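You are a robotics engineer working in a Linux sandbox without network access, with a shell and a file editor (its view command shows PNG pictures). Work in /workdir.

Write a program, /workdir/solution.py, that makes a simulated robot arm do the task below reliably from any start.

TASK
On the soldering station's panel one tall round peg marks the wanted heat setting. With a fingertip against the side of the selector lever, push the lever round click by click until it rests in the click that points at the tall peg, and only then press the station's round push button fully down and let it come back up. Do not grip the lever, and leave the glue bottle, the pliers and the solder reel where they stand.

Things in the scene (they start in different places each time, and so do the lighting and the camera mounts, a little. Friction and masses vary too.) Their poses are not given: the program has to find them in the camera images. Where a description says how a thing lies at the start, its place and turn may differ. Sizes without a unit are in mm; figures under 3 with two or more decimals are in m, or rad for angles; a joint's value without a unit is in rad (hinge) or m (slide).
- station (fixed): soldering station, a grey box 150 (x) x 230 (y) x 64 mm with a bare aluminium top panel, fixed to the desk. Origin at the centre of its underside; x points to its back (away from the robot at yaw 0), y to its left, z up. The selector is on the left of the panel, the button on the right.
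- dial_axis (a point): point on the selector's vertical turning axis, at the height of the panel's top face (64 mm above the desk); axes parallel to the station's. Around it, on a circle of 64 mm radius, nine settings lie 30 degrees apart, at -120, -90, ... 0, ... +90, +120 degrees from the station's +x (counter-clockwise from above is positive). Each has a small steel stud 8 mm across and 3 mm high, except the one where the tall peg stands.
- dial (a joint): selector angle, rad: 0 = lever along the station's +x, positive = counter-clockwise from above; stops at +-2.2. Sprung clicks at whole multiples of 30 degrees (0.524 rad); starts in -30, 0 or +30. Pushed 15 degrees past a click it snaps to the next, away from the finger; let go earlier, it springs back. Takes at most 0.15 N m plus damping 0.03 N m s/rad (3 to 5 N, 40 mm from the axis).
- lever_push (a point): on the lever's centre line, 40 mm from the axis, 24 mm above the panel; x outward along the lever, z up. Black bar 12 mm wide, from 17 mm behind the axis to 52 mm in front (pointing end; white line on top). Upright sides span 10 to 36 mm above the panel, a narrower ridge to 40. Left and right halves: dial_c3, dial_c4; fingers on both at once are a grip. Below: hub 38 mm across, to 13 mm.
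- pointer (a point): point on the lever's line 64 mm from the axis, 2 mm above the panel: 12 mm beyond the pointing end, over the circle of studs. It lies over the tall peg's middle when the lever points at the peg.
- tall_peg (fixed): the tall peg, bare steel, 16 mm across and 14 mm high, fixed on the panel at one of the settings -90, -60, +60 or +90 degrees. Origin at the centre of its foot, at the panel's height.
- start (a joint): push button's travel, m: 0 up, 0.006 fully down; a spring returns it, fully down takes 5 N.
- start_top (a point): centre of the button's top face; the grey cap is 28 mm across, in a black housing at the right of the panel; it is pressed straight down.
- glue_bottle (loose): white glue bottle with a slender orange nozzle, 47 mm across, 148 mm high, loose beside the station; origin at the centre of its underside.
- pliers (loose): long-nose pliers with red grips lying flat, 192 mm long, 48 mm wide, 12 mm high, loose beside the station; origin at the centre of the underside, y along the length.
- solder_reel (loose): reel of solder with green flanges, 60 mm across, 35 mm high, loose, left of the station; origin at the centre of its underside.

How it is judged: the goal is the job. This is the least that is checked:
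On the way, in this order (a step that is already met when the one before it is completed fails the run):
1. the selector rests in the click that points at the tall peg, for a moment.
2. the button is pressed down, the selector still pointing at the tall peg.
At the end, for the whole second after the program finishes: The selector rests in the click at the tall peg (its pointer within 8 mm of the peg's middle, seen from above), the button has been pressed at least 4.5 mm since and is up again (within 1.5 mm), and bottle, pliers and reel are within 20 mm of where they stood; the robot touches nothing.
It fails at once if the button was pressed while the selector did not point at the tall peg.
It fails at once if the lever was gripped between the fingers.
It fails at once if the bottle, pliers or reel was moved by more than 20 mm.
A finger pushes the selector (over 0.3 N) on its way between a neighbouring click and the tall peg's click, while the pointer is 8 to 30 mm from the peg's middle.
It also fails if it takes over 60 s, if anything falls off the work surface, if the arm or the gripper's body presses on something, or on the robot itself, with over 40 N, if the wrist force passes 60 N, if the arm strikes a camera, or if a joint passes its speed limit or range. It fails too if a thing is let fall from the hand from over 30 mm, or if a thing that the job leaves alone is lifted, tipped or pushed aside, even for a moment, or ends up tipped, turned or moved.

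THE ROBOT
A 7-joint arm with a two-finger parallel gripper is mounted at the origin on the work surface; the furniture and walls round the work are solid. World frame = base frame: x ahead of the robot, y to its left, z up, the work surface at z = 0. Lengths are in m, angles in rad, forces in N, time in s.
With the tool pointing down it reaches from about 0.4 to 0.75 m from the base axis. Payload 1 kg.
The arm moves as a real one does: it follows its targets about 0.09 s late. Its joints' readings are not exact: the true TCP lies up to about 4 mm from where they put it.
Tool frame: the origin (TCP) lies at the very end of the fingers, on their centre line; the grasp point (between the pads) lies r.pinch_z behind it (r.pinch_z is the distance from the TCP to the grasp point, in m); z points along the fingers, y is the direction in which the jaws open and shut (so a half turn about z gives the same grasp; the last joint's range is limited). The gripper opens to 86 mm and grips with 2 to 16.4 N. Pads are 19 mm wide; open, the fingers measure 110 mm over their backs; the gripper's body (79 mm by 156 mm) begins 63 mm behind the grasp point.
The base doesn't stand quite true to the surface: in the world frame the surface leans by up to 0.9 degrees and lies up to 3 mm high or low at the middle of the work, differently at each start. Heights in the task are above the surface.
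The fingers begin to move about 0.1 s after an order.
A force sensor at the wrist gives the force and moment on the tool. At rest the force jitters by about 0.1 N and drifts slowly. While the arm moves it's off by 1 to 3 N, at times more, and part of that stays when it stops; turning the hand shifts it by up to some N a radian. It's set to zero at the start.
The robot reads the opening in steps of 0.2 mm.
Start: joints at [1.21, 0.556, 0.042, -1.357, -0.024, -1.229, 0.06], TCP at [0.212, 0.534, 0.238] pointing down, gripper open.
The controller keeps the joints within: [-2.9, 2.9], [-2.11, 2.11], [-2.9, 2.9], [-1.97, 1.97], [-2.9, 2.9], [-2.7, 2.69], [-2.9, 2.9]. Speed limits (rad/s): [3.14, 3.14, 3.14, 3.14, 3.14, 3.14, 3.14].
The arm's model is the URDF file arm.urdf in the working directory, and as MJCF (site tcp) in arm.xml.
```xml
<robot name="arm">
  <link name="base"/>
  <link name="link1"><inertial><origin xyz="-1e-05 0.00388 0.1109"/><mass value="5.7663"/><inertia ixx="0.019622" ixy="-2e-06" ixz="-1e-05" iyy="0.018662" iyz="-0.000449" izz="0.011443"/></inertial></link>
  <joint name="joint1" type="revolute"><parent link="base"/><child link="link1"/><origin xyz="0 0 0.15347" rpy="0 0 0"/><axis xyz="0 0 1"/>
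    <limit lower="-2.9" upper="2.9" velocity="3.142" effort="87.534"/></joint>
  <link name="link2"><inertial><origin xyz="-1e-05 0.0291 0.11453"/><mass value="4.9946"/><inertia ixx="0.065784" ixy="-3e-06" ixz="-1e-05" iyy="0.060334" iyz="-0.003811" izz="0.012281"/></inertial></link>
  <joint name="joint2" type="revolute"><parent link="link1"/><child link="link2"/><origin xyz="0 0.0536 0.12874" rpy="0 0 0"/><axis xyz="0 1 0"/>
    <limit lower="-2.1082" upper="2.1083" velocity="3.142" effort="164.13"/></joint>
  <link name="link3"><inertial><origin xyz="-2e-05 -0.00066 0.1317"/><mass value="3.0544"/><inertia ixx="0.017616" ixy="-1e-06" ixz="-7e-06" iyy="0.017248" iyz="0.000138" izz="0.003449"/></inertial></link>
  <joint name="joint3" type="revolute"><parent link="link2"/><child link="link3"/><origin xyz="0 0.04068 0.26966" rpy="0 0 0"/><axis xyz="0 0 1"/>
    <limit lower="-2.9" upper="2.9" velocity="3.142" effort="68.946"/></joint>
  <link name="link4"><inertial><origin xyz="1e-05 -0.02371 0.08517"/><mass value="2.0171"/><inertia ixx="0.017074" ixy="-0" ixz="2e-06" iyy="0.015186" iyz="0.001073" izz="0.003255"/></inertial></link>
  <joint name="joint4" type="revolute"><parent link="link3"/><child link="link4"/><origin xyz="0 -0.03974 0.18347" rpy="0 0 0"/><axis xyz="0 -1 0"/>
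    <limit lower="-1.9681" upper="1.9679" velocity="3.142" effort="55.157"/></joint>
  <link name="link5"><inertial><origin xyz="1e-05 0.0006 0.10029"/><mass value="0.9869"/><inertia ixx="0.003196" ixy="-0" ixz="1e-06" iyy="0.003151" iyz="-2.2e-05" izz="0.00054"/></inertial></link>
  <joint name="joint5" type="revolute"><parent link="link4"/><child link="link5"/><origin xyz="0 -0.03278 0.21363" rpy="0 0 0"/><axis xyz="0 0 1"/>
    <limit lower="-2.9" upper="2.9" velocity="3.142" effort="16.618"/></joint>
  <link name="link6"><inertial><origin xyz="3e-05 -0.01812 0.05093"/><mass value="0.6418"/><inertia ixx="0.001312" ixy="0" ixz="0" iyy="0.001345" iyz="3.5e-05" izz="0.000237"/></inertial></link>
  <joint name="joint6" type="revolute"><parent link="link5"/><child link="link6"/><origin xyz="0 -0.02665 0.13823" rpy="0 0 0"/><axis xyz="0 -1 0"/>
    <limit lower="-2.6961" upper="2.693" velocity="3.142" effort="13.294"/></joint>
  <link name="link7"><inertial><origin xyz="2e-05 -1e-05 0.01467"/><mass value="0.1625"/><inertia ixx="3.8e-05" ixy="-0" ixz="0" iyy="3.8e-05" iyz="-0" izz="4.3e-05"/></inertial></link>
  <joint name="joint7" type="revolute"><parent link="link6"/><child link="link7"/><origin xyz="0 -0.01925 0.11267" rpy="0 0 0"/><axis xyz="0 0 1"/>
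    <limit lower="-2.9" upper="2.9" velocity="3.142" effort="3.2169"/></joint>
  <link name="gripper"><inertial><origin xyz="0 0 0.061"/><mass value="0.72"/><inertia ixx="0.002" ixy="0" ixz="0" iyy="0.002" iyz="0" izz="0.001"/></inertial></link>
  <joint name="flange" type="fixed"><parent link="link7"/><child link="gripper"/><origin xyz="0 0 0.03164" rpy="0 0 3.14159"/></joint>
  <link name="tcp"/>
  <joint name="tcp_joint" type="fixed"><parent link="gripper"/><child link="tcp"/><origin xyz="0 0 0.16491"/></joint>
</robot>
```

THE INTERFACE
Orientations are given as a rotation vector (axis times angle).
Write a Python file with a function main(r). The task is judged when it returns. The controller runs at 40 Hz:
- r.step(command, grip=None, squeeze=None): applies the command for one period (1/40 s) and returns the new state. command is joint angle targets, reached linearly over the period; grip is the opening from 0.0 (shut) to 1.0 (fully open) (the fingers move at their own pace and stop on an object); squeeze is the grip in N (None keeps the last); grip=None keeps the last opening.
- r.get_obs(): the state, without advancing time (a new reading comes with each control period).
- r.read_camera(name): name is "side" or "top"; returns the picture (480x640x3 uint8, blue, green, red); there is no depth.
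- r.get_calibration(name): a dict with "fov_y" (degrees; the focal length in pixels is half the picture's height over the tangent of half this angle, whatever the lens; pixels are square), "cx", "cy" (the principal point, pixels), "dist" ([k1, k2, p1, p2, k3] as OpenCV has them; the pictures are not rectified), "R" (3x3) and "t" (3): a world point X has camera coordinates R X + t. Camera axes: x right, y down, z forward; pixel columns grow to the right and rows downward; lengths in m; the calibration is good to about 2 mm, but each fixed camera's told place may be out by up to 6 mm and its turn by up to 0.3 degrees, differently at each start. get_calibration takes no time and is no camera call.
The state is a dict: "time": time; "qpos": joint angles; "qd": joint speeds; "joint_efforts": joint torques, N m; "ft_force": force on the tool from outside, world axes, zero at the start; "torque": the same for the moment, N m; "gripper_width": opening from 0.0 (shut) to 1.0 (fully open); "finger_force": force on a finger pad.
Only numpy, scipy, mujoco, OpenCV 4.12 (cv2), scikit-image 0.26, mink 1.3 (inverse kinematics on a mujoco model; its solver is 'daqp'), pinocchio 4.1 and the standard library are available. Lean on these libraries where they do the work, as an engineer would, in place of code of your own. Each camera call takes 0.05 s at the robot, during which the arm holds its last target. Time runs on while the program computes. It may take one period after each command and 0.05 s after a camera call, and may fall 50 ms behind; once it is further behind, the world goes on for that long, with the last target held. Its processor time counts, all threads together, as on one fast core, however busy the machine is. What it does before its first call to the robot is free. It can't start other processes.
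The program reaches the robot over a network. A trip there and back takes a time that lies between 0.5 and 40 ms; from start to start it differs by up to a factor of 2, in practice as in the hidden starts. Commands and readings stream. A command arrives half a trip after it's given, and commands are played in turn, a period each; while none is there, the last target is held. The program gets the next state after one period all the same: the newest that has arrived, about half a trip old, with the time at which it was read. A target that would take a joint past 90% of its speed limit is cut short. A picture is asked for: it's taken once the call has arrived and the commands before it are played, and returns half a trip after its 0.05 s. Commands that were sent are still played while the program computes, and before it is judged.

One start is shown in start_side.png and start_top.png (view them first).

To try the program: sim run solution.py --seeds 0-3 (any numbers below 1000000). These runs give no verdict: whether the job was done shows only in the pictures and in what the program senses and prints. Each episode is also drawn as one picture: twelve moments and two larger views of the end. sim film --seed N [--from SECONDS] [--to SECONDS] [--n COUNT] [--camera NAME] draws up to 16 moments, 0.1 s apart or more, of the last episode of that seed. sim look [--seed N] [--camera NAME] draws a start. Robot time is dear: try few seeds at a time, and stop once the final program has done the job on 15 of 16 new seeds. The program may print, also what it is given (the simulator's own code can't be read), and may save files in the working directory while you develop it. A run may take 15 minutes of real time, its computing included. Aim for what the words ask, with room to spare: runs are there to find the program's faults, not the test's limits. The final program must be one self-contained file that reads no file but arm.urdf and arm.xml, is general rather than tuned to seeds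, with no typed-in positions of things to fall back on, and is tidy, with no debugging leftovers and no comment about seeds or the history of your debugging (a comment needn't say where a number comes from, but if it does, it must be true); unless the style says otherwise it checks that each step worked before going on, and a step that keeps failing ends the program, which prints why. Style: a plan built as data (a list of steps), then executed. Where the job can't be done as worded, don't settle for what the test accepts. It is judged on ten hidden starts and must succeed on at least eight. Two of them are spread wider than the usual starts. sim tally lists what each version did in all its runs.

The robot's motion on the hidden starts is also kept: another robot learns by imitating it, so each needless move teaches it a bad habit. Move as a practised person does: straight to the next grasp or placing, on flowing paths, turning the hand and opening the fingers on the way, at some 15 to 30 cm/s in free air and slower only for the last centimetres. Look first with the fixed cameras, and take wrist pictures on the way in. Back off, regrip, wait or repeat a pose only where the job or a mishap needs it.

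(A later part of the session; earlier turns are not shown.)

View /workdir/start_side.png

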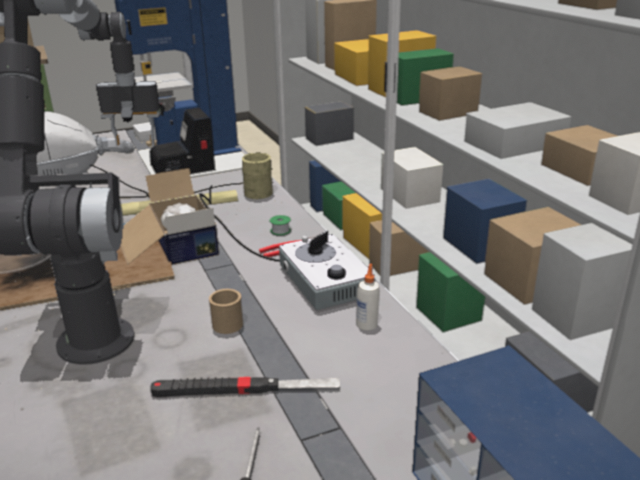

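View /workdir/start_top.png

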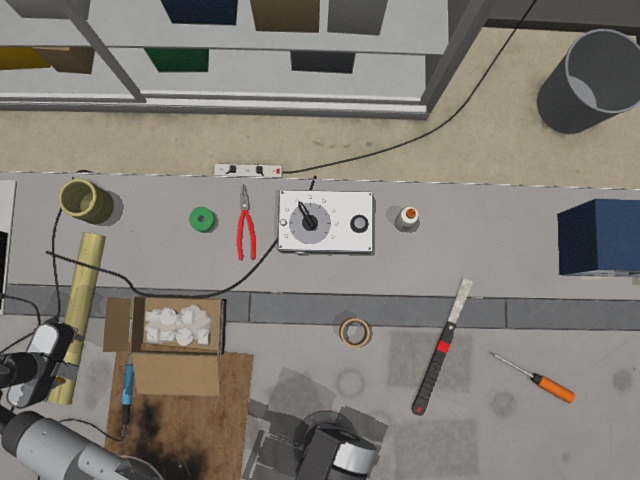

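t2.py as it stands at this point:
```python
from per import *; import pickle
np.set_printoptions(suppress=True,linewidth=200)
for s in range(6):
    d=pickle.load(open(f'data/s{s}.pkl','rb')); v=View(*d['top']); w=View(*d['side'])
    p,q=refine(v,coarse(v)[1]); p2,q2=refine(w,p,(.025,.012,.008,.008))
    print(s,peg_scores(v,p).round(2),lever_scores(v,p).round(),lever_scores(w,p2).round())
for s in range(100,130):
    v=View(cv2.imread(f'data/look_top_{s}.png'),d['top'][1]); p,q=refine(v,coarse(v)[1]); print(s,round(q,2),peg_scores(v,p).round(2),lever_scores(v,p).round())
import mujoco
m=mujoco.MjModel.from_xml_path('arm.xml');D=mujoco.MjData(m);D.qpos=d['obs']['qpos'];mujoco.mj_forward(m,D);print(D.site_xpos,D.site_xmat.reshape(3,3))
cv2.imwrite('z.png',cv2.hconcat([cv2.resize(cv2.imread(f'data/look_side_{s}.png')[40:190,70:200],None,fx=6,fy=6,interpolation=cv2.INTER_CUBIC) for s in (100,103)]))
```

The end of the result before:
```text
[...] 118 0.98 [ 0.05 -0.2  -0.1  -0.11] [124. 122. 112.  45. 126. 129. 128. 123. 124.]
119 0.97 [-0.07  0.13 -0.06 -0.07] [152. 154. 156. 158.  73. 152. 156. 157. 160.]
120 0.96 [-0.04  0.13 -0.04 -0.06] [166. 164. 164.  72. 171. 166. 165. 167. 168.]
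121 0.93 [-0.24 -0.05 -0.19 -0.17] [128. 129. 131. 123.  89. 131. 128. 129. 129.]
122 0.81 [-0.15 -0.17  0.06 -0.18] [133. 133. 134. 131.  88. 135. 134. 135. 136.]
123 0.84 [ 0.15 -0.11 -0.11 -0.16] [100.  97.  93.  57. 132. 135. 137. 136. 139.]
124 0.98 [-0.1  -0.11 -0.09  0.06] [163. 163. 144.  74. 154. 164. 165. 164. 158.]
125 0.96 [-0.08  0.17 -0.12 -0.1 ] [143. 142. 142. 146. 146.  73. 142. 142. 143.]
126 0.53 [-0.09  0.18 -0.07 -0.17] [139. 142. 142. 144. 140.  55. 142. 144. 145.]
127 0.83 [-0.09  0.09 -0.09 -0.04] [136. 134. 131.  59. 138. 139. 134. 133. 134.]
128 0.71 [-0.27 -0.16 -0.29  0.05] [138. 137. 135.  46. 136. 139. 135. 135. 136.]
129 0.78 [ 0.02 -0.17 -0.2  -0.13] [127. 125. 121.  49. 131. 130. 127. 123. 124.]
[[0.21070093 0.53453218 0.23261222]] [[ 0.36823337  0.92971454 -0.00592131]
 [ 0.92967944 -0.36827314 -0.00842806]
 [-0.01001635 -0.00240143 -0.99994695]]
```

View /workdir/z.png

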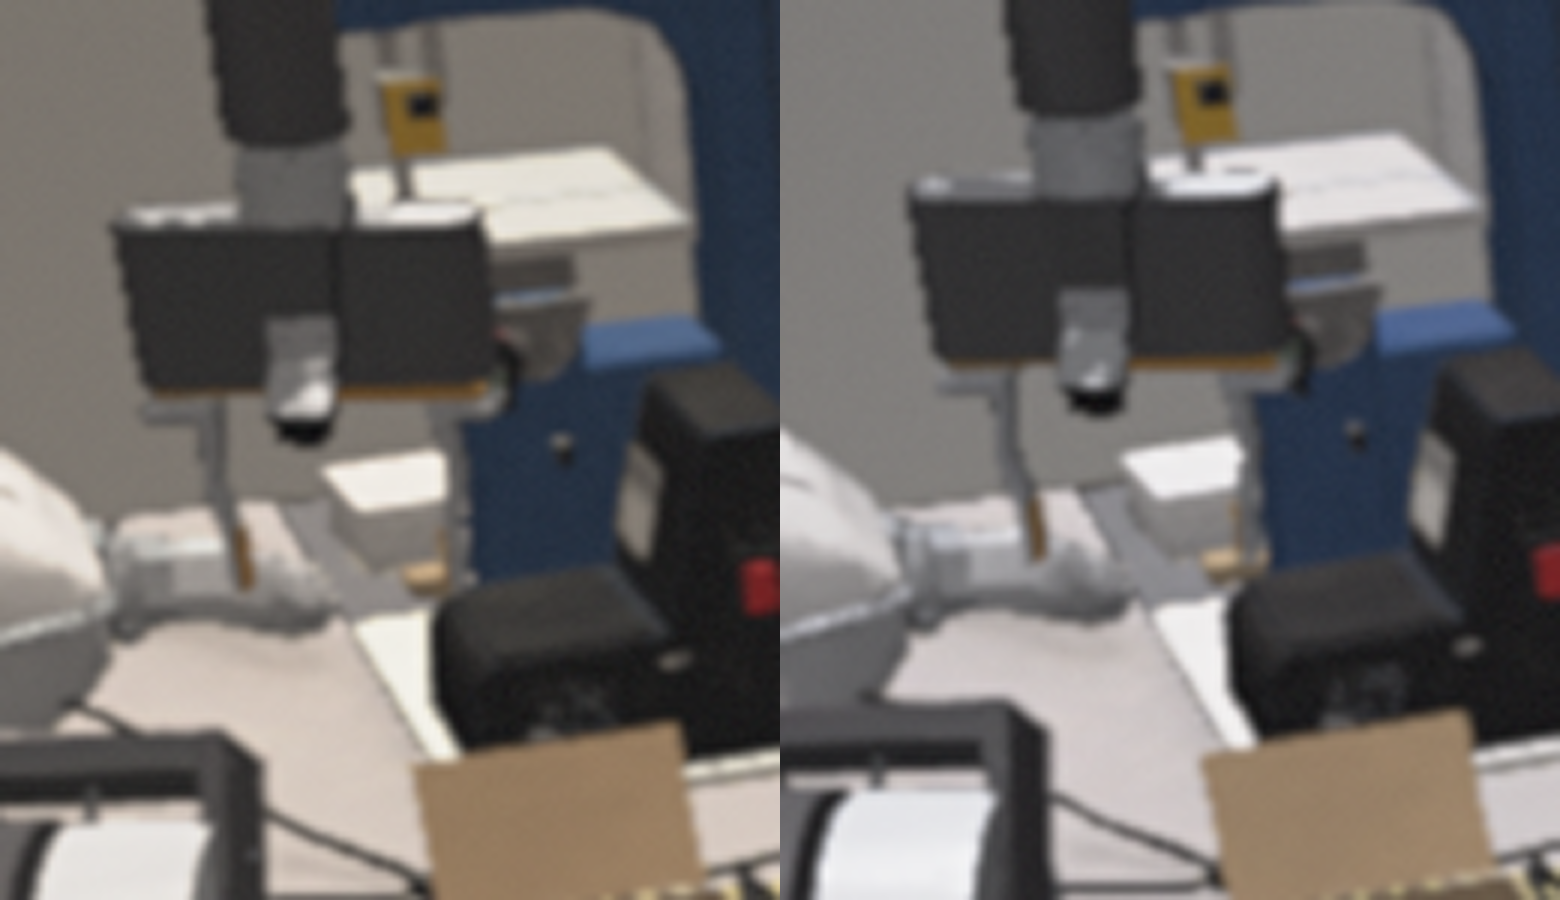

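```bash
cd /workdir; cat > solution.py <<'E'
"""Push the soldering station's selector round to the tall peg, then press its button.

The fixed cameras find the station, the lever's click and the peg. From these a list of
steps is built and executed; each step checks its own result.
"""
from collections import namedtuple
from dataclasses import dataclass

import cv2
import mink
import mujoco
import numpy as np
from scipy.ndimage import gaussian_filter1d, map_coordinates
from scipy.optimize import least_squares

cv2.setNumThreads(1)

# The station's shape (m). Its frame lies at the middle of the panel's top face.
PANEL_HEIGHT = 0.064
PANEL_HALF = np.array([0.0713, 0.1113])
DIAL = np.array([-0.0075, 0.038, 0.0])
DISC_RADIUS = 0.050
HUB_RADIUS, HUB_HEIGHT = 0.019, 0.013
LEVER_BACK, LEVER_FRONT, LEVER_HALF_WIDTH = -0.017, 0.052, 0.006
LEVER_BOTTOM, LEVER_SHOULDER, LEVER_TOP = 0.010, 0.036, 0.040
BUTTON = np.array([-0.0075, -0.080, 0.0])
HOUSING_RADIUS, HOUSING_HEIGHT = 0.022, 0.011
CAP_RADIUS, CAP_HEIGHT = 0.014, 0.020
PEG_CIRCLE, PEG_RADIUS, PEG_HEIGHT = 0.064, 0.008, 0.014
CLICK = np.pi / 6
CLICKS = range(-4, 5)
PEG_CLICKS = (-3, -2, 2, 3)
DESK_GREY, PANEL_GREY, DISC_GREY, CAP_GREY, BLACK = 140, 215, 140, 120, 35

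# Motion (m, rad, s, N).
PERIOD = 1 / 40
FREE_SPEED, NEAR_SPEED, PUSH_SPEED = 0.28, 0.15, 0.045
TOUCH_SPEED, PRESS_SPEED = 0.025, 0.010
ACCELERATION = 0.7
TURN_LENGTH = 0.04          # path length that one radian of hand turn counts for
TRAVEL_HEIGHT = 0.120       # above the panel: clears the glue bottle
HOP_HEIGHT = LEVER_TOP + 0.018
PUSH_HEIGHT = 0.023         # fingertip passes over the peg, below the lever's shoulder
PUSH_RADIUS = 0.042
ENTRY_GAP = 0.016           # from the lever to the finger as it comes down
FINGER_HALF_WIDTH, FINGER_THICKNESS = 0.0095, 0.008
LEAD = np.radians(20)       # the hand leads the lever, so one finger's outer edge pushes
TOUCH_FORCE, PRESS_FORCE, BUMP_FORCE = 1.5, 8.0, 20.0
UP = np.array([0.0, 0.0, 1.0])


class StepFailed(Exception):
    """A step did not do what it should."""


def rot_z(angle):
    c, s = np.cos(angle), np.sin(angle)
    return np.array([[c, -s, 0], [s, c, 0], [0, 0, 1]])


def heading(angle):
    angle = np.asarray(angle, float)
    return np.stack([np.cos(angle), np.sin(angle), np.zeros_like(angle)], -1)


def circle(count):
    return heading((np.arange(count) + 0.5) * 2 * np.pi / count)


def grid(xs, ys, z):
    x, y = np.meshgrid(xs, ys, indexing="ij")
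    return np.stack([x, y, np.full_like(x, z)], -1)


def place(pose, points):
    """World coordinates of station points; a pose is (x, y, z, yaw)."""
    return points @ rot_z(pose[3]).T + pose[:3]


# ---------------------------------------------------------------- seeing

class View:
    """One picture with its calibration."""

    def __init__(self, picture, calibration):
        self.grey = cv2.cvtColor(picture, cv2.COLOR_BGR2GRAY).astype(np.float32)
        self.rotation, self.shift = np.array(calibration["R"]), np.array(calibration["t"])
        self.focal = len(picture) / 2 / np.tan(np.radians(calibration["fov_y"]) / 2)
        self.centre = np.array([calibration["cx"], calibration["cy"]])
        self.distortion = calibration["dist"]

    def depth(self, point):
        return self.rotation[2] @ point + self.shift[2]

    def project(self, points):
        seen = points @ self.rotation.T + self.shift
        x, y = seen[..., 0] / seen[..., 2], seen[..., 1] / seen[..., 2]
        k1, k2, p1, p2, k3 = self.distortion
        r2 = x * x + y * y
        gain = 1 + r2 * (k1 + r2 * (k2 + r2 * k3)) + 2 * (p1 * y + p2 * x)
        return np.stack([x * gain + p2 * r2, y * gain + p1 * r2], -1) * self.focal + self.centre

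    def sample(self, points):
        pixels = self.project(points)
        return map_coordinates(self.grey, [pixels[..., 1], pixels[..., 0]], order=1, mode="nearest")


def look(r, name):
    return View(r.read_camera(name), r.get_calibration(name))


def best_match(picture, template, mask):
    """Highest correlation of log brightness, and its (row, column)."""
    scores = cv2.matchTemplate(np.log(picture + 20), np.log(template + 20),
                               cv2.TM_CCOEFF_NORMED, mask=mask.astype(np.float32))
    scores = np.nan_to_num(scores, posinf=0)
    return scores.max(), np.array(np.unravel_index(scores.argmax(), scores.shape))


def search_station(top):
    """Rough pose: slide and turn the panel's pattern over the arm's reach."""
    cell, half = 0.004, 36
    area = grid(np.arange(0.15, 0.9, cell), np.arange(-0.55, 0.55, cell), PANEL_HEIGHT)
    picture = cv2.GaussianBlur(top.sample(area), (0, 0), 0.8)
    span = np.arange(-half, half + 1) * cell
    found = []
    for yaw in np.radians(np.arange(-80, 81, 4)):
        points = grid(span, span, 0) @ rot_z(yaw)
        outside = (np.abs(points[..., :2]) - PANEL_HALF).max(-1)
        to_dial = np.linalg.norm(points - DIAL, axis=-1)
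        to_button = np.linalg.norm(points - BUTTON, axis=-1)
        pattern = np.select(
            [to_button < CAP_RADIUS, to_button < HOUSING_RADIUS, to_dial < HUB_RADIUS,
             to_dial < DISC_RADIUS, outside < 0],
            [CAP_GREY, BLACK, BLACK, DISC_GREY, PANEL_GREY], DESK_GREY).astype(np.float32)
        score, corner = best_match(picture, cv2.GaussianBlur(pattern, (0, 0), 0.8), outside < 2 * cell)
        found.append((score, *area[tuple(corner + half)], yaw))
    score, *pose = max(found)
    if score < 0.6:
        raise StepFailed("the station is not in the top picture")
    return np.array(pose)


def fit_station(top, pose):
    """Exact pose, from the edges of the panel and of the dial's grey disc."""
    points, to_bright = list(DIAL + DISC_RADIUS * circle(48)), list(circle(48))
    for normal in heading(np.arange(4) * np.pi / 2):
        for along in np.linspace(-0.85, 0.85, 16):
            points.append((normal + along * np.cross(UP, normal)) * [*PANEL_HALF, 0])
            to_bright.append(-normal)
    points, to_bright = np.array(points), np.array(to_bright)
    for reach in (0.012, 0.007, 0.007):
        normals = to_bright @ rot_z(pose[3]).T
        lines = place(pose, points)[:, None] + np.arange(-reach, reach, 0.00025)[:, None] * normals[:, None]
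        slopes = gaussian_filter1d(top.sample(lines), 5, order=1, mode="nearest")
        edges = lines[np.arange(len(lines)), slopes.argmax(1)]
        pixels = top.project(edges)
        across = top.project(edges + 0.001 * normals) - pixels
        across /= np.linalg.norm(across, axis=1, keepdims=True)
        fit = least_squares(lambda p: ((top.project(place(p, points)) - pixels) * across).sum(1),
                            pose, loss="cauchy", f_scale=0.4, x_scale=[1e-3, 1e-3, 1e-2, 1e-2])
        pose = fit.x
    if np.mean(np.abs(fit.fun) < 1) < 0.6:
        raise StepFailed("the station's edges do not fit the top picture")
    return pose


def find_peg(top, pose):
    """The tall peg's click: an even top, wider than a stud, within a darker rim."""
    def rings(centre, radii):
        return np.log(top.sample(centre + PEG_RADIUS * np.array(radii)[:, None, None] * circle(24)) + 1)

    def peg_likeness(centre):
        face, rim = rings(centre, [0.25, 0.45, 0.62]), rings(centre, [0.94, 1.06, 1.19])
        return np.sort(face.min(0) - rim.min(0))[:18].mean()

    slack = grid(*[np.linspace(-0.001, 0.001, 3)] * 2, PEG_HEIGHT).reshape(-1, 3)
    scores = [max(map(peg_likeness, place(pose, DIAL + PEG_CIRCLE * heading(click * CLICK) + slack)))
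              for click in PEG_CLICKS]
    second, best = np.sort(scores)[-2:]
    if best - second < 0.02:
        raise StepFailed("the tall peg can't be told from the studs")
    return PEG_CLICKS[np.argmax(scores)]


def station_solids(click):
    """The panel and what stands on it, as (grey, corners of a convex solid) in drawing order."""
    def cylinder(centre, radius, low, high):
        return np.vstack([centre + radius * circle(32) + z * UP for z in (low, high)])

    section = [(side * LEVER_HALF_WIDTH, z) for side in (-1, 1) for z in (LEVER_BOTTOM, LEVER_SHOULDER)]
    lever = np.array([(x, y, z) for x in (LEVER_BACK, LEVER_FRONT - LEVER_HALF_WIDTH) for y, z in section]
                     + [(x, 0, z) for x in (LEVER_BACK, LEVER_FRONT) for z in (LEVER_BOTTOM, LEVER_TOP)])
    return [(PANEL_GREY, np.sign(circle(4)) * [*PANEL_HALF, 0]),
            (DISC_GREY, DIAL + DISC_RADIUS * circle(48)),
            (BLACK, cylinder(DIAL, HUB_RADIUS, 0, HUB_HEIGHT)),
            (BLACK, DIAL + lever @ rot_z(click * CLICK).T),
            (BLACK, cylinder(BUTTON, HOUSING_RADIUS, 0, HOUSING_HEIGHT)),
            (CAP_GREY, cylinder(BUTTON, CAP_RADIUS, HOUSING_HEIGHT, CAP_HEIGHT))]


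def match_drawing(view, pose, click, slack):
    """Slide a drawing of the station up to `slack` pixels; return its score and the pose moved to fit."""
    zoom = 2
    solids = [(grey, view.project(place(pose, corners))) for grey, corners in station_solids(click)]
    pixels = np.vstack([corners for _, corners in solids])
    origin = pixels.min(0) - 2
    size = ((pixels.max(0) + 2 - origin) * zoom).astype(int)
    drawing = np.zeros(size[::-1], np.float32)
    for grey, corners in solids:
        hull = cv2.convexHull(np.round((corners - origin) * zoom * 16).astype(np.int32))
        cv2.fillConvexPoly(drawing, hull, grey, shift=4)
    mask = (drawing > 0).astype(np.uint8)
    swept = view.project(place(pose, np.vstack([DIAL + LEVER_FRONT * circle(32) + z * UP for z in (0, LEVER_TOP)])))
    cv2.fillConvexPoly(mask, cv2.convexHull(((swept - origin) * zoom).astype(np.int32)), 1)
    drawing = cv2.GaussianBlur(np.where(drawing > 0, drawing, np.float32(DESK_GREY)), (0, 0), 0.7 * zoom)
    picture = cv2.warpAffine(view.grey, zoom * np.c_[np.eye(2), slack - origin],
                             (size + 2 * slack * zoom).tolist(), borderMode=cv2.BORDER_REPLICATE)
    score, corner = best_match(picture, drawing, mask)
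    moved = (corner[::-1] / zoom - slack) @ view.rotation[:2] * view.depth(pose[:3]) / view.focal
    return score, pose + [*moved, 0]


def find_lever(view, pose):
    """The click whose drawing fits the picture best."""
    score, click = max((match_drawing(view, pose, click, 1)[0], click) for click in CLICKS)
    if score < 0.6:
        raise StepFailed("the lever can't be made out")
    return click


@dataclass
class Station:
    pose: np.ndarray        # best estimate, from both cameras and the known height
    side_pose: np.ndarray   # where it appears under the side camera's own calibration
    peg: int
    lever: int


def survey(top, side):
    top_pose = fit_station(top, search_station(top))
    peg, lever = find_peg(top, top_pose), find_lever(top, top_pose)

    def triangulate(*sightings):
        rows = [2 * UP] + [axis for view, _ in sightings for axis in view.rotation[:2]]
        values = [2 * PANEL_HEIGHT] + [axis @ pose[:3] for view, pose in sightings for axis in view.rotation[:2]]
        return np.append(np.linalg.lstsq(rows, values, rcond=None)[0], top_pose[3])

    score, side_pose = match_drawing(side, triangulate((top, top_pose)), lever, 12)
    if score < 0.6:
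        raise StepFailed("the side camera does not confirm the station's place")
    return Station(triangulate((top, top_pose), (side, side_pose)), side_pose, peg, lever)


# ---------------------------------------------------------------- moving

# A hand pose (x, y, z, yaw), the speed on the way to it, and how far its corner is rounded off.
Waypoint = namedtuple("Waypoint", "pose speed blend", defaults=[0.0])


def trajectory(start, waypoints):
    """Hand poses, one per period, along the rounded path from rest to rest."""
    scale = np.array([1, 1, 1, TURN_LENGTH])
    corners = np.array([start] + [w.pose for w in waypoints]) * scale
    points, limits = [corners[0]], [0.0]

    def add_curve(middle, end, first_speed, last_speed):
        begin = points[-1]
        count = int((np.linalg.norm(middle - begin) + np.linalg.norm(end - middle)) / 0.0005)
        for u in np.linspace(0, 1, count + 1)[1:]:
            points.append((1 - u) ** 2 * begin + 2 * u * (1 - u) * middle + u * u * end)
            limits.append((1 - u) * first_speed + u * last_speed)

    def toward(corner, other, distance, share):
        return corner + (other - corner) * min(share, distance / (np.linalg.norm(other - corner) + 1e-9))

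    for here, ahead, corner, next_corner in zip(waypoints, waypoints[1:], corners[1:], corners[2:]):
        enter = toward(corner, points[-1], here.blend, 1.0)
        add_curve((points[-1] + enter) / 2, enter, here.speed, here.speed)
        leave = toward(corner, next_corner, here.blend, here.blend / (here.blend + ahead.blend + 1e-9))
        add_curve(corner, leave, here.speed, ahead.speed)
    add_curve((points[-1] + corners[-1]) / 2, corners[-1], waypoints[-1].speed, waypoints[-1].speed)
    if len(points) < 3:
        return corners[-1:] / scale

    points, speeds = np.array(points), np.array(limits)
    lengths = np.linalg.norm(np.diff(points, axis=0), axis=1)
    tangents = np.diff(points, axis=0) / lengths[:, None]
    curvature = np.linalg.norm(np.diff(tangents, axis=0), axis=1) / lengths[1:]
    speeds[1:-1] = np.minimum(speeds[1:-1], np.sqrt(ACCELERATION / (curvature + 1e-9)))
    speeds[-1] = 0
    for i in range(len(lengths)):
        speeds[i + 1] = min(speeds[i + 1], np.sqrt(speeds[i] ** 2 + 2 * ACCELERATION * lengths[i]))
    for i in reversed(range(len(lengths))):
        speeds[i] = min(speeds[i], np.sqrt(speeds[i + 1] ** 2 + 2 * ACCELERATION * lengths[i]))
    times = np.r_[0, np.cumsum(2 * lengths / (speeds[:-1] + speeds[1:]))]
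    ticks = np.arange(0, times[-1] + 2 * PERIOD, PERIOD)
    poses = np.stack([np.interp(ticks, times, column) for column in points.T], 1) / scale
    return gaussian_filter1d(poses, 1.0, axis=0, mode="nearest")


class Arm:
    """Moves the shut hand, pointing down, through poses (x, y, z, yaw)."""

    def __init__(self, r):
        self.r = r
        model = mujoco.MjModel.from_xml_path("arm.xml")
        self.commanded, self.measured = mink.Configuration(model), mink.Configuration(model)
        self.hand_task = mink.FrameTask("tcp", "site", position_cost=1.0, orientation_cost=0.3)
        self.elbow_task = mink.PostureTask(model, cost=0.02 * np.eye(model.nv)[2])
        self.limits = [mink.ConfigurationLimit(model, min_distance_from_limits=0.03)]
        self.state = r.get_obs()
        self.commanded.update(self.state["qpos"])
        self.elbow_task.set_target(self.state["qpos"])
        self.target = self.pose()

    def pose(self):
        self.measured.update(self.state["qpos"])
        hand = self.measured.get_transform_frame_to_world("tcp", "site").as_matrix()
        return np.append(hand[:3, 3], np.arctan2(hand[1, 0], hand[0, 0]))

    def force(self):
        return np.array(self.state["ft_force"])

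    def step(self, pose):
        down = mink.SO3.from_matrix(rot_z(pose[3]) @ np.diag([1.0, -1.0, -1.0]))
        self.hand_task.set_target(mink.SE3.from_rotation_and_translation(down, pose[:3]))
        for _ in range(3):
            velocity = mink.solve_ik(self.commanded, [self.hand_task, self.elbow_task], PERIOD, "daqp",
                                     damping=1e-5, limits=self.limits)
            self.commanded.integrate_inplace(velocity, PERIOD)
        self.target = np.array(pose)
        self.state = self.r.step(self.commanded.q, grip=0.0)

    def follow(self, waypoints):
        for pose in trajectory(self.target, waypoints):
            self.step(pose)
            if np.linalg.norm(self.force()) > BUMP_FORCE:
                raise StepFailed("the hand ran into something")

    def rise(self, height):
        for pose in trajectory(self.target, [Waypoint(at_height(self.target, height), NEAR_SPEED)]):
            self.step(pose)


def at_height(pose, height):
    return np.array([pose[0], pose[1], height, pose[3]])


# ---------------------------------------------------------------- the job

def beside_lever(station, angle, sense, half_turns, gap=0.0):
    """Hand pose with one finger's edge `gap` behind a lever at `angle` that is to turn in `sense`."""
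    edge = np.array([PUSH_RADIUS, -sense * (LEVER_HALF_WIDTH + gap), PUSH_HEIGHT])
    tip = edge - rot_z(sense * LEAD) @ [FINGER_HALF_WIDTH, sense * FINGER_THICKNESS, 0]
    yaw = station.pose[3] + angle + sense * LEAD + half_turns * np.pi
    return np.append(place(station.pose, DIAL + rot_z(angle) @ tip), yaw)


def turn_selector(arm, station):
    """Come down behind the lever, push it round to the peg, lift off and see where it rests."""
    if station.lever != station.peg:
        sense = np.sign(station.peg - station.lever)
        first, last = station.lever * CLICK, station.peg * CLICK

        def wrist_use(half_turns):
            ends = [beside_lever(station, angle, sense, half_turns) for angle in (first, last)]
            return max(abs(yaw - np.arctan2(y, x)) for x, y, _, yaw in ends)

        half_turns = 0 if wrist_use(0) < 2.6 else -sense
        panel = station.pose[2]
        entry = beside_lever(station, first, sense, half_turns, ENTRY_GAP)
        angles = np.linspace(first, last, 3 * abs(station.peg - station.lever) + 1)
        arm.follow([Waypoint(at_height(entry, min(arm.target[2], panel + TRAVEL_HEIGHT)), FREE_SPEED, 0.06),
                    Waypoint(entry, NEAR_SPEED, 0.008)]
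                   + [Waypoint(beside_lever(station, a, sense, half_turns), PUSH_SPEED, 0.005) for a in angles])
        clear = beside_lever(station, last, sense, half_turns, 0.008)
        arm.follow([Waypoint(clear, NEAR_SPEED, 0.008), Waypoint(at_height(clear, panel + HOP_HEIGHT), NEAR_SPEED)])
    station.lever = find_lever(look(arm.r, "side"), station.side_pose)
    if station.lever != station.peg:
        raise StepFailed(f"the lever rests at {30 * station.lever} degrees, the peg at {30 * station.peg}")


def press_button(arm, station):
    cap = np.append(place(station.pose, BUTTON + CAP_HEIGHT * UP), arm.target[3])
    hop = station.pose[2] + HOP_HEIGHT
    arm.follow([Waypoint(at_height(cap, hop), FREE_SPEED, 0.025), Waypoint(at_height(cap, cap[2] + 0.01), NEAR_SPEED)])
    rest = arm.force()[2]
    while (push := arm.force()[2] - rest) < PRESS_FORCE and arm.target[2] > cap[2] - 0.02:
        arm.step(at_height(cap, arm.target[2] - PERIOD * (TOUCH_SPEED if push < TOUCH_FORCE else PRESS_SPEED)))
    arm.rise(hop)


def main(r):
    arm = Arm(r)
    station = survey(look(r, "top"), look(r, "side"))
    print(station)
    turn_selector(arm, station)
    press_button(arm, station)
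E
cat > wrap.txt <<'E'

import pickle as _p
_main=main
class _Rec:
    def __init__(s,r): s.r=r; s.log=[]; s.pics=[]
    def __getattr__(s,n): return getattr(s.r,n)
    def step(s,q,**k):
        o=s.r.step(q,**k); s.log.append((np.array(q),o)); return o
    def read_camera(s,n):
        im=s.r.read_camera(n); s.pics.append((n,im,s.r.get_calibration(n),len(s.log))); return im
def main(r):
    x=_Rec(r)
    try: _main(x)
    finally:
        x.read_camera("side"); x.read_camera("top")
        k=int(x.pics[0][1].astype(int).sum()); print("LOG",k)
        _p.dump((x.log,x.pics),open(f"/workdir/data/log_{k}.pkl","wb"))
E
cat > dev.sh <<'E'
cat ${2:-solution.py} wrap.txt > dev.py; sim run dev.py --seeds $1 | tee out.txt
awk '/^seed/{s=$2+0} /LOG/{system("mv data/log_"$2".pkl data/run_"s".pkl")}' out.txt
E
cat > t3.py <<'E'
import pickle,time,re
src=open('solution.py').read().replace("    second, best = np.sort","    print('  peg',np.round(scores,2),end=' ')\n    second, best = np.sort"); exec(src)
np.set_printoptions(suppress=True,linewidth=200,precision=4)
for s in range(6):
    d=pickle.load(open(f'data/s{s}.pkl','rb')); v=View(*d['top']); w=View(*d['side'])
    t=time.process_time(); st=survey(v,w); t1=time.process_time()
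    print(st,np.array([match_drawing(w,st.side_pose,k,1)[0] for k in CLICKS]).round(2),t1-t,time.process_time()-t1)
for s in range(100,130):
    v=View(cv2.imread(f'data/look_top_{s}.png'),d['top'][1]); p=fit_station(v,search_station(v)); print(s,find_peg(v,p),find_lever(v,p),np.array([match_drawing(v,p,k,1)[0] for k in CLICKS]).round(2))
m=mujoco.MjModel.from_xml_path('arm.xml')
class Fake:
    def get_obs(s): return dict(qpos=np.array([1.21, 0.556, 0.042, -1.357, -0.024, -1.229, 0.06]),ft_force=np.zeros(3))
    def step(s,q,**k): s.l.append(q.copy()); return dict(qpos=q,ft_force=np.zeros(3))
for x in (.36,.40,.44,.6,.66):
  for z in (.184,.12,.08):
    f=Fake();f.l=[];a=Arm(f);a.follow([Waypoint(np.array([x,0,.184,0]),.28,.06),Waypoint(np.array([x,0,z-.001,0]),.15)]); print(x,z,a.pose(),a.commanded.q,np.abs(f.l).max(0)[3])
E
python t3.py
```

```text
  peg [-0.26 -0.15  0.02 -0.12] Station(pose=array([0.4636, 0.1226, 0.0631, 0.0661]), side_pose=array([0.4687, 0.1196, 0.0595, 0.0661]), peg=2, lever=0) [0.72 0.75 0.85 0.92 0.95 0.82 0.7  0.7  0.68] 0.36961486999999993 0.043616180000000115
  peg [-0.13 -0.   -0.09 -0.03] Station(pose=array([0.5459, 0.0735, 0.0641, 0.0608]), side_pose=array([0.5427, 0.075 , 0.0642, 0.0608]), peg=-2, lever=-1) [0.7  0.77 0.9  0.94 0.88 0.75 0.68 0.69 0.67] 0.3509326399999999 0.043075870000000016
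  peg [-0.19  0.15 -0.1  -0.09] Station(pose=array([ 0.5258, -0.0758,  0.0646,  0.0869]), side_pose=array([ 0.524 , -0.0745,  0.067 ,  0.0869]), peg=-2, lever=-1) [0.71 0.79 0.9  0.94 0.88 0.75 0.7  0.72 0.69] 0.36506145 0.04764084000000013
  peg [-0.13  0.03 -0.16 -0.17] Station(pose=array([ 0.4919, -0.1229,  0.0633,  0.0511]), side_pose=array([ 0.4922, -0.1237,  0.0602,  0.0511]), peg=-2, lever=-1) [0.72 0.77 0.9  0.93 0.84 0.73 0.7  0.72 0.7 ] 0.34219080999999996 0.04885484000000018
  peg [-0.08 -0.08  0.09 -0.06] Station(pose=array([ 0.5195, -0.0299,  0.0641, -0.255 ]), side_pose=array([ 0.5216, -0.0307,  0.065 , -0.255 ]), peg=2, lever=0) [0.76 0.74 0.81 0.91 0.94 0.85 0.75 0.72 0.72] 0.37507626000000016 0.040976430000000175
  peg [-0.14 -0.06 -0.12  0.15] Station(pose=array([ 0.4734, -0.0583,  0.0644,  0.183 ]), side_pose=array([ 0.4731, -0.0579,  0.066 ,  0.183 ]), peg=3, lever=0) [0.7  0.74 0.81 0.87 0.94 0.79 0.67 0.69 0.69] 0.37051802 0.0522578600000001
  peg [-0.1   0.06 -0.05 -0.07] 100 -2 -1 [0.88 0.88 0.9  0.92 0.88 0.88 0.87 0.88 0.88]
  peg [-0.07  0.13 -0.11 -0.04] 101 -2 -1 [0.88 0.88 0.89 0.95 0.88 0.88 0.87 0.87 0.88]
  peg [-0.09  0.02 -0.06 -0.07] 102 -2 0 [0.88 0.87 0.87 0.89 0.92 0.87 0.86 0.86 0.87]
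  peg [ 0.13 -0.1  -0.03 -0.06] 103 -3 -1 [0.88 0.88 0.89 0.95 0.88 0.88 0.87 0.88 0.88]
  peg [-0.1   0.   -0.1  -0.07] 104 -2 1 [0.89 0.88 0.87 0.87 0.88 0.94 0.89 0.87 0.88]
  peg [-0.08  0.12 -0.07 -0.03] 105 -2 -1 [0.84 0.84 0.86 0.93 0.84 0.84 0.84 0.83 0.83]
  peg [ 0.12 -0.15 -0.18 -0.11] 106 -3 1 [0.86 0.86 0.86 0.87 0.89 0.94 0.87 0.86 0.87]
  peg [ 0.15 -0.03 -0.04 -0.03] 107 -3 -1 [0.89 0.89 0.9  0.95 0.89 0.88 0.89 0.89 0.89]
  peg [-0.13 -0.09 -0.02 -0.13] 108 2 1 [0.88 0.88 0.88 0.88 0.88 0.94 0.88 0.88 0.88]
  peg [-0.09  0.07 -0.04 -0.03] 109 -2 -1 [0.85 0.84 0.86 0.93 0.84 0.84 0.84 0.83 0.83]
  peg [ 0.05 -0.09 -0.06 -0.12] 110 -3 1 [0.9  0.88 0.87 0.88 0.89 0.93 0.87 0.87 0.88]
  peg [-0.14 -0.16 -0.19  0.06] 111 3 1 [0.84 0.84 0.84 0.85 0.87 0.89 0.85 0.84 0.87]
  peg [-0.16  0.06 -0.18 -0.16] 112 -2 0 [0.9  0.9  0.9  0.92 0.94 0.9  0.89 0.9  0.9 ]
  peg [-0.06 -0.06 -0.04  0.16] 113 3 1 [0.88 0.87 0.87 0.87 0.88 0.95 0.88 0.87 0.87]
  peg [-0.04  0.13 -0.02  0.03] 114 -2 1 [0.86 0.85 0.84 0.84 0.86 0.94 0.85 0.84 0.84]
  peg [-0.11  0.06 -0.17 -0.07] 115 -2 0 [0.89 0.89 0.89 0.9  0.96 0.89 0.88 0.89 0.89]
  peg [-0.03 -0.05 -0.04  0.15] 116 3 -1 [0.88 0.87 0.88 0.95 0.87 0.87 0.87 0.87 0.87]
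  peg [-0.04  0.15 -0.15 -0.12] 117 -2 1 [0.87 0.87 0.88 0.88 0.88 0.94 0.89 0.88 0.89]
  peg [ 0.08 -0.19 -0.1  -0.09] 118 -3 -1 [0.88 0.88 0.89 0.95 0.88 0.88 0.87 0.87 0.87]
  peg [-0.07  0.14 -0.05 -0.06] 119 -2 0 [0.86 0.86 0.86 0.87 0.94 0.86 0.85 0.86 0.86]
  peg [-0.03  0.14 -0.03 -0.05] 120 -2 -1 [0.84 0.84 0.85 0.93 0.85 0.84 0.84 0.84 0.85]
  peg [-0.26 -0.03 -0.21 -0.18] 121 -2 0 [0.88 0.88 0.88 0.89 0.92 0.88 0.88 0.88 0.88]
  peg [-0.13 -0.12  0.04 -0.14] 122 2 0 [0.88 0.88 0.88 0.88 0.92 0.88 0.87 0.88 0.88]
  peg [ 0.17 -0.09 -0.1  -0.1 ] 123 -3 -1 [0.89 0.89 0.9  0.92 0.86 0.85 0.86 0.86 0.87]
  peg [-0.1  -0.1  -0.05  0.09] 124 3 -1 [0.86 0.86 0.87 0.94 0.85 0.85 0.85 0.84 0.85]
  peg [-0.07  0.15 -0.09 -0.06] 125 -2 1 [0.89 0.88 0.88 0.88 0.89 0.95 0.88 0.88 0.88]
  peg [-0.08  0.17 -0.03  0.01] 126 -2 1 [0.89 0.88 0.88 0.88 0.89 0.95 0.88 0.87 0.87]
  peg [-0.1   0.09 -0.07 -0.03] 127 -2 -1 [0.89 0.88 0.89 0.95 0.89 0.88 0.89 0.88 0.89]
  peg [-0.23 -0.13 -0.27  0.07] 128 3 -1 [0.89 0.89 0.89 0.95 0.89 0.89 0.88 0.88 0.89]
  peg [ 0.04 -0.15 -0.18 -0.13] 129 -3 -1 [0.89 0.88 0.89 0.94 0.89 0.88 0.88 0.88 0.89]
0.36 0.184 [0.3627 0.     0.1843 0.    ] [ 0.4821  0.3811 -0.5261 -1.9381  0.244  -0.8937 -0.1688] 1.9381
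0.36 0.12 [0.3641 0.     0.1201 0.    ] [ 0.5932  0.6525 -0.768  -1.9381  0.6183 -0.8174 -0.5203] 1.9381
0.36 0.08 [0.3652 0.     0.0798 0.    ] [ 0.6054  0.815  -0.8514 -1.9381  0.8501 -0.8173 -0.7314] 1.9381
0.4 0.184 [0.4007 0.     0.1834 0.    ] [ 0.162   0.3206 -0.1279 -1.9381  0.0526 -0.8885  0.0072] 1.9381
0.4 0.12 [0.4017 0.     0.1195 0.    ] [ 0.3328  0.5154 -0.3716 -1.9381  0.2698 -0.7419 -0.1963] 1.9381
0.4 0.08 [0.402  0.     0.0793 0.    ] [ 0.3782  0.6369 -0.4553 -1.9381  0.4363 -0.6711 -0.3487] 1.9381
0.44 0.184 [0.44  0.    0.183 0.   ] [ 0.0226  0.3515  0.042  -1.8747 -0.0182 -0.9157  0.0731] 1.9381
0.44 0.12 [0.4402 0.     0.1191 0.    ] [ 0.0544  0.4621  0.0005 -1.9381 -0.0001 -0.742   0.0549] 1.9381
0.44 0.08 [0.4405 0.     0.0791 0.    ] [ 0.1262  0.5621 -0.0988 -1.9381  0.0881 -0.6473 -0.0279] 1.9381
0.6 0.184 [0.6   0.    0.183 0.   ] [ 0.0161  0.6556  0.042  -1.3478 -0.0282 -1.1388  0.0611] 1.6973701725953985
0.6 0.12 [ 0.6   -0.     0.119  0.   ] [ 0.0157  0.7247  0.042  -1.4214 -0.0332 -0.9962  0.0652] 1.6973701725953985
0.6 0.08 [ 0.6   -0.     0.079  0.   ] [ 0.0156  0.776   0.042  -1.4539 -0.0372 -0.9125  0.0683] 1.6973701725953985
0.66 0.184 [0.66  0.    0.183 0.   ] [ 0.0165  0.7878  0.042  -1.094  -0.0313 -1.2604  0.0557] 1.628040201885972
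0.66 0.12 [ 0.66  -0.     0.119  0.   ] [ 0.0158  0.8454  0.042  -1.1738 -0.0349 -1.1231  0.0587] 1.628040201885972
0.66 0.08 [ 0.66  -0.     0.079  0.   ] [ 0.0155  0.8898  0.042  -1.2084 -0.0377 -1.0441  0.0609] 1.628040201885972
```

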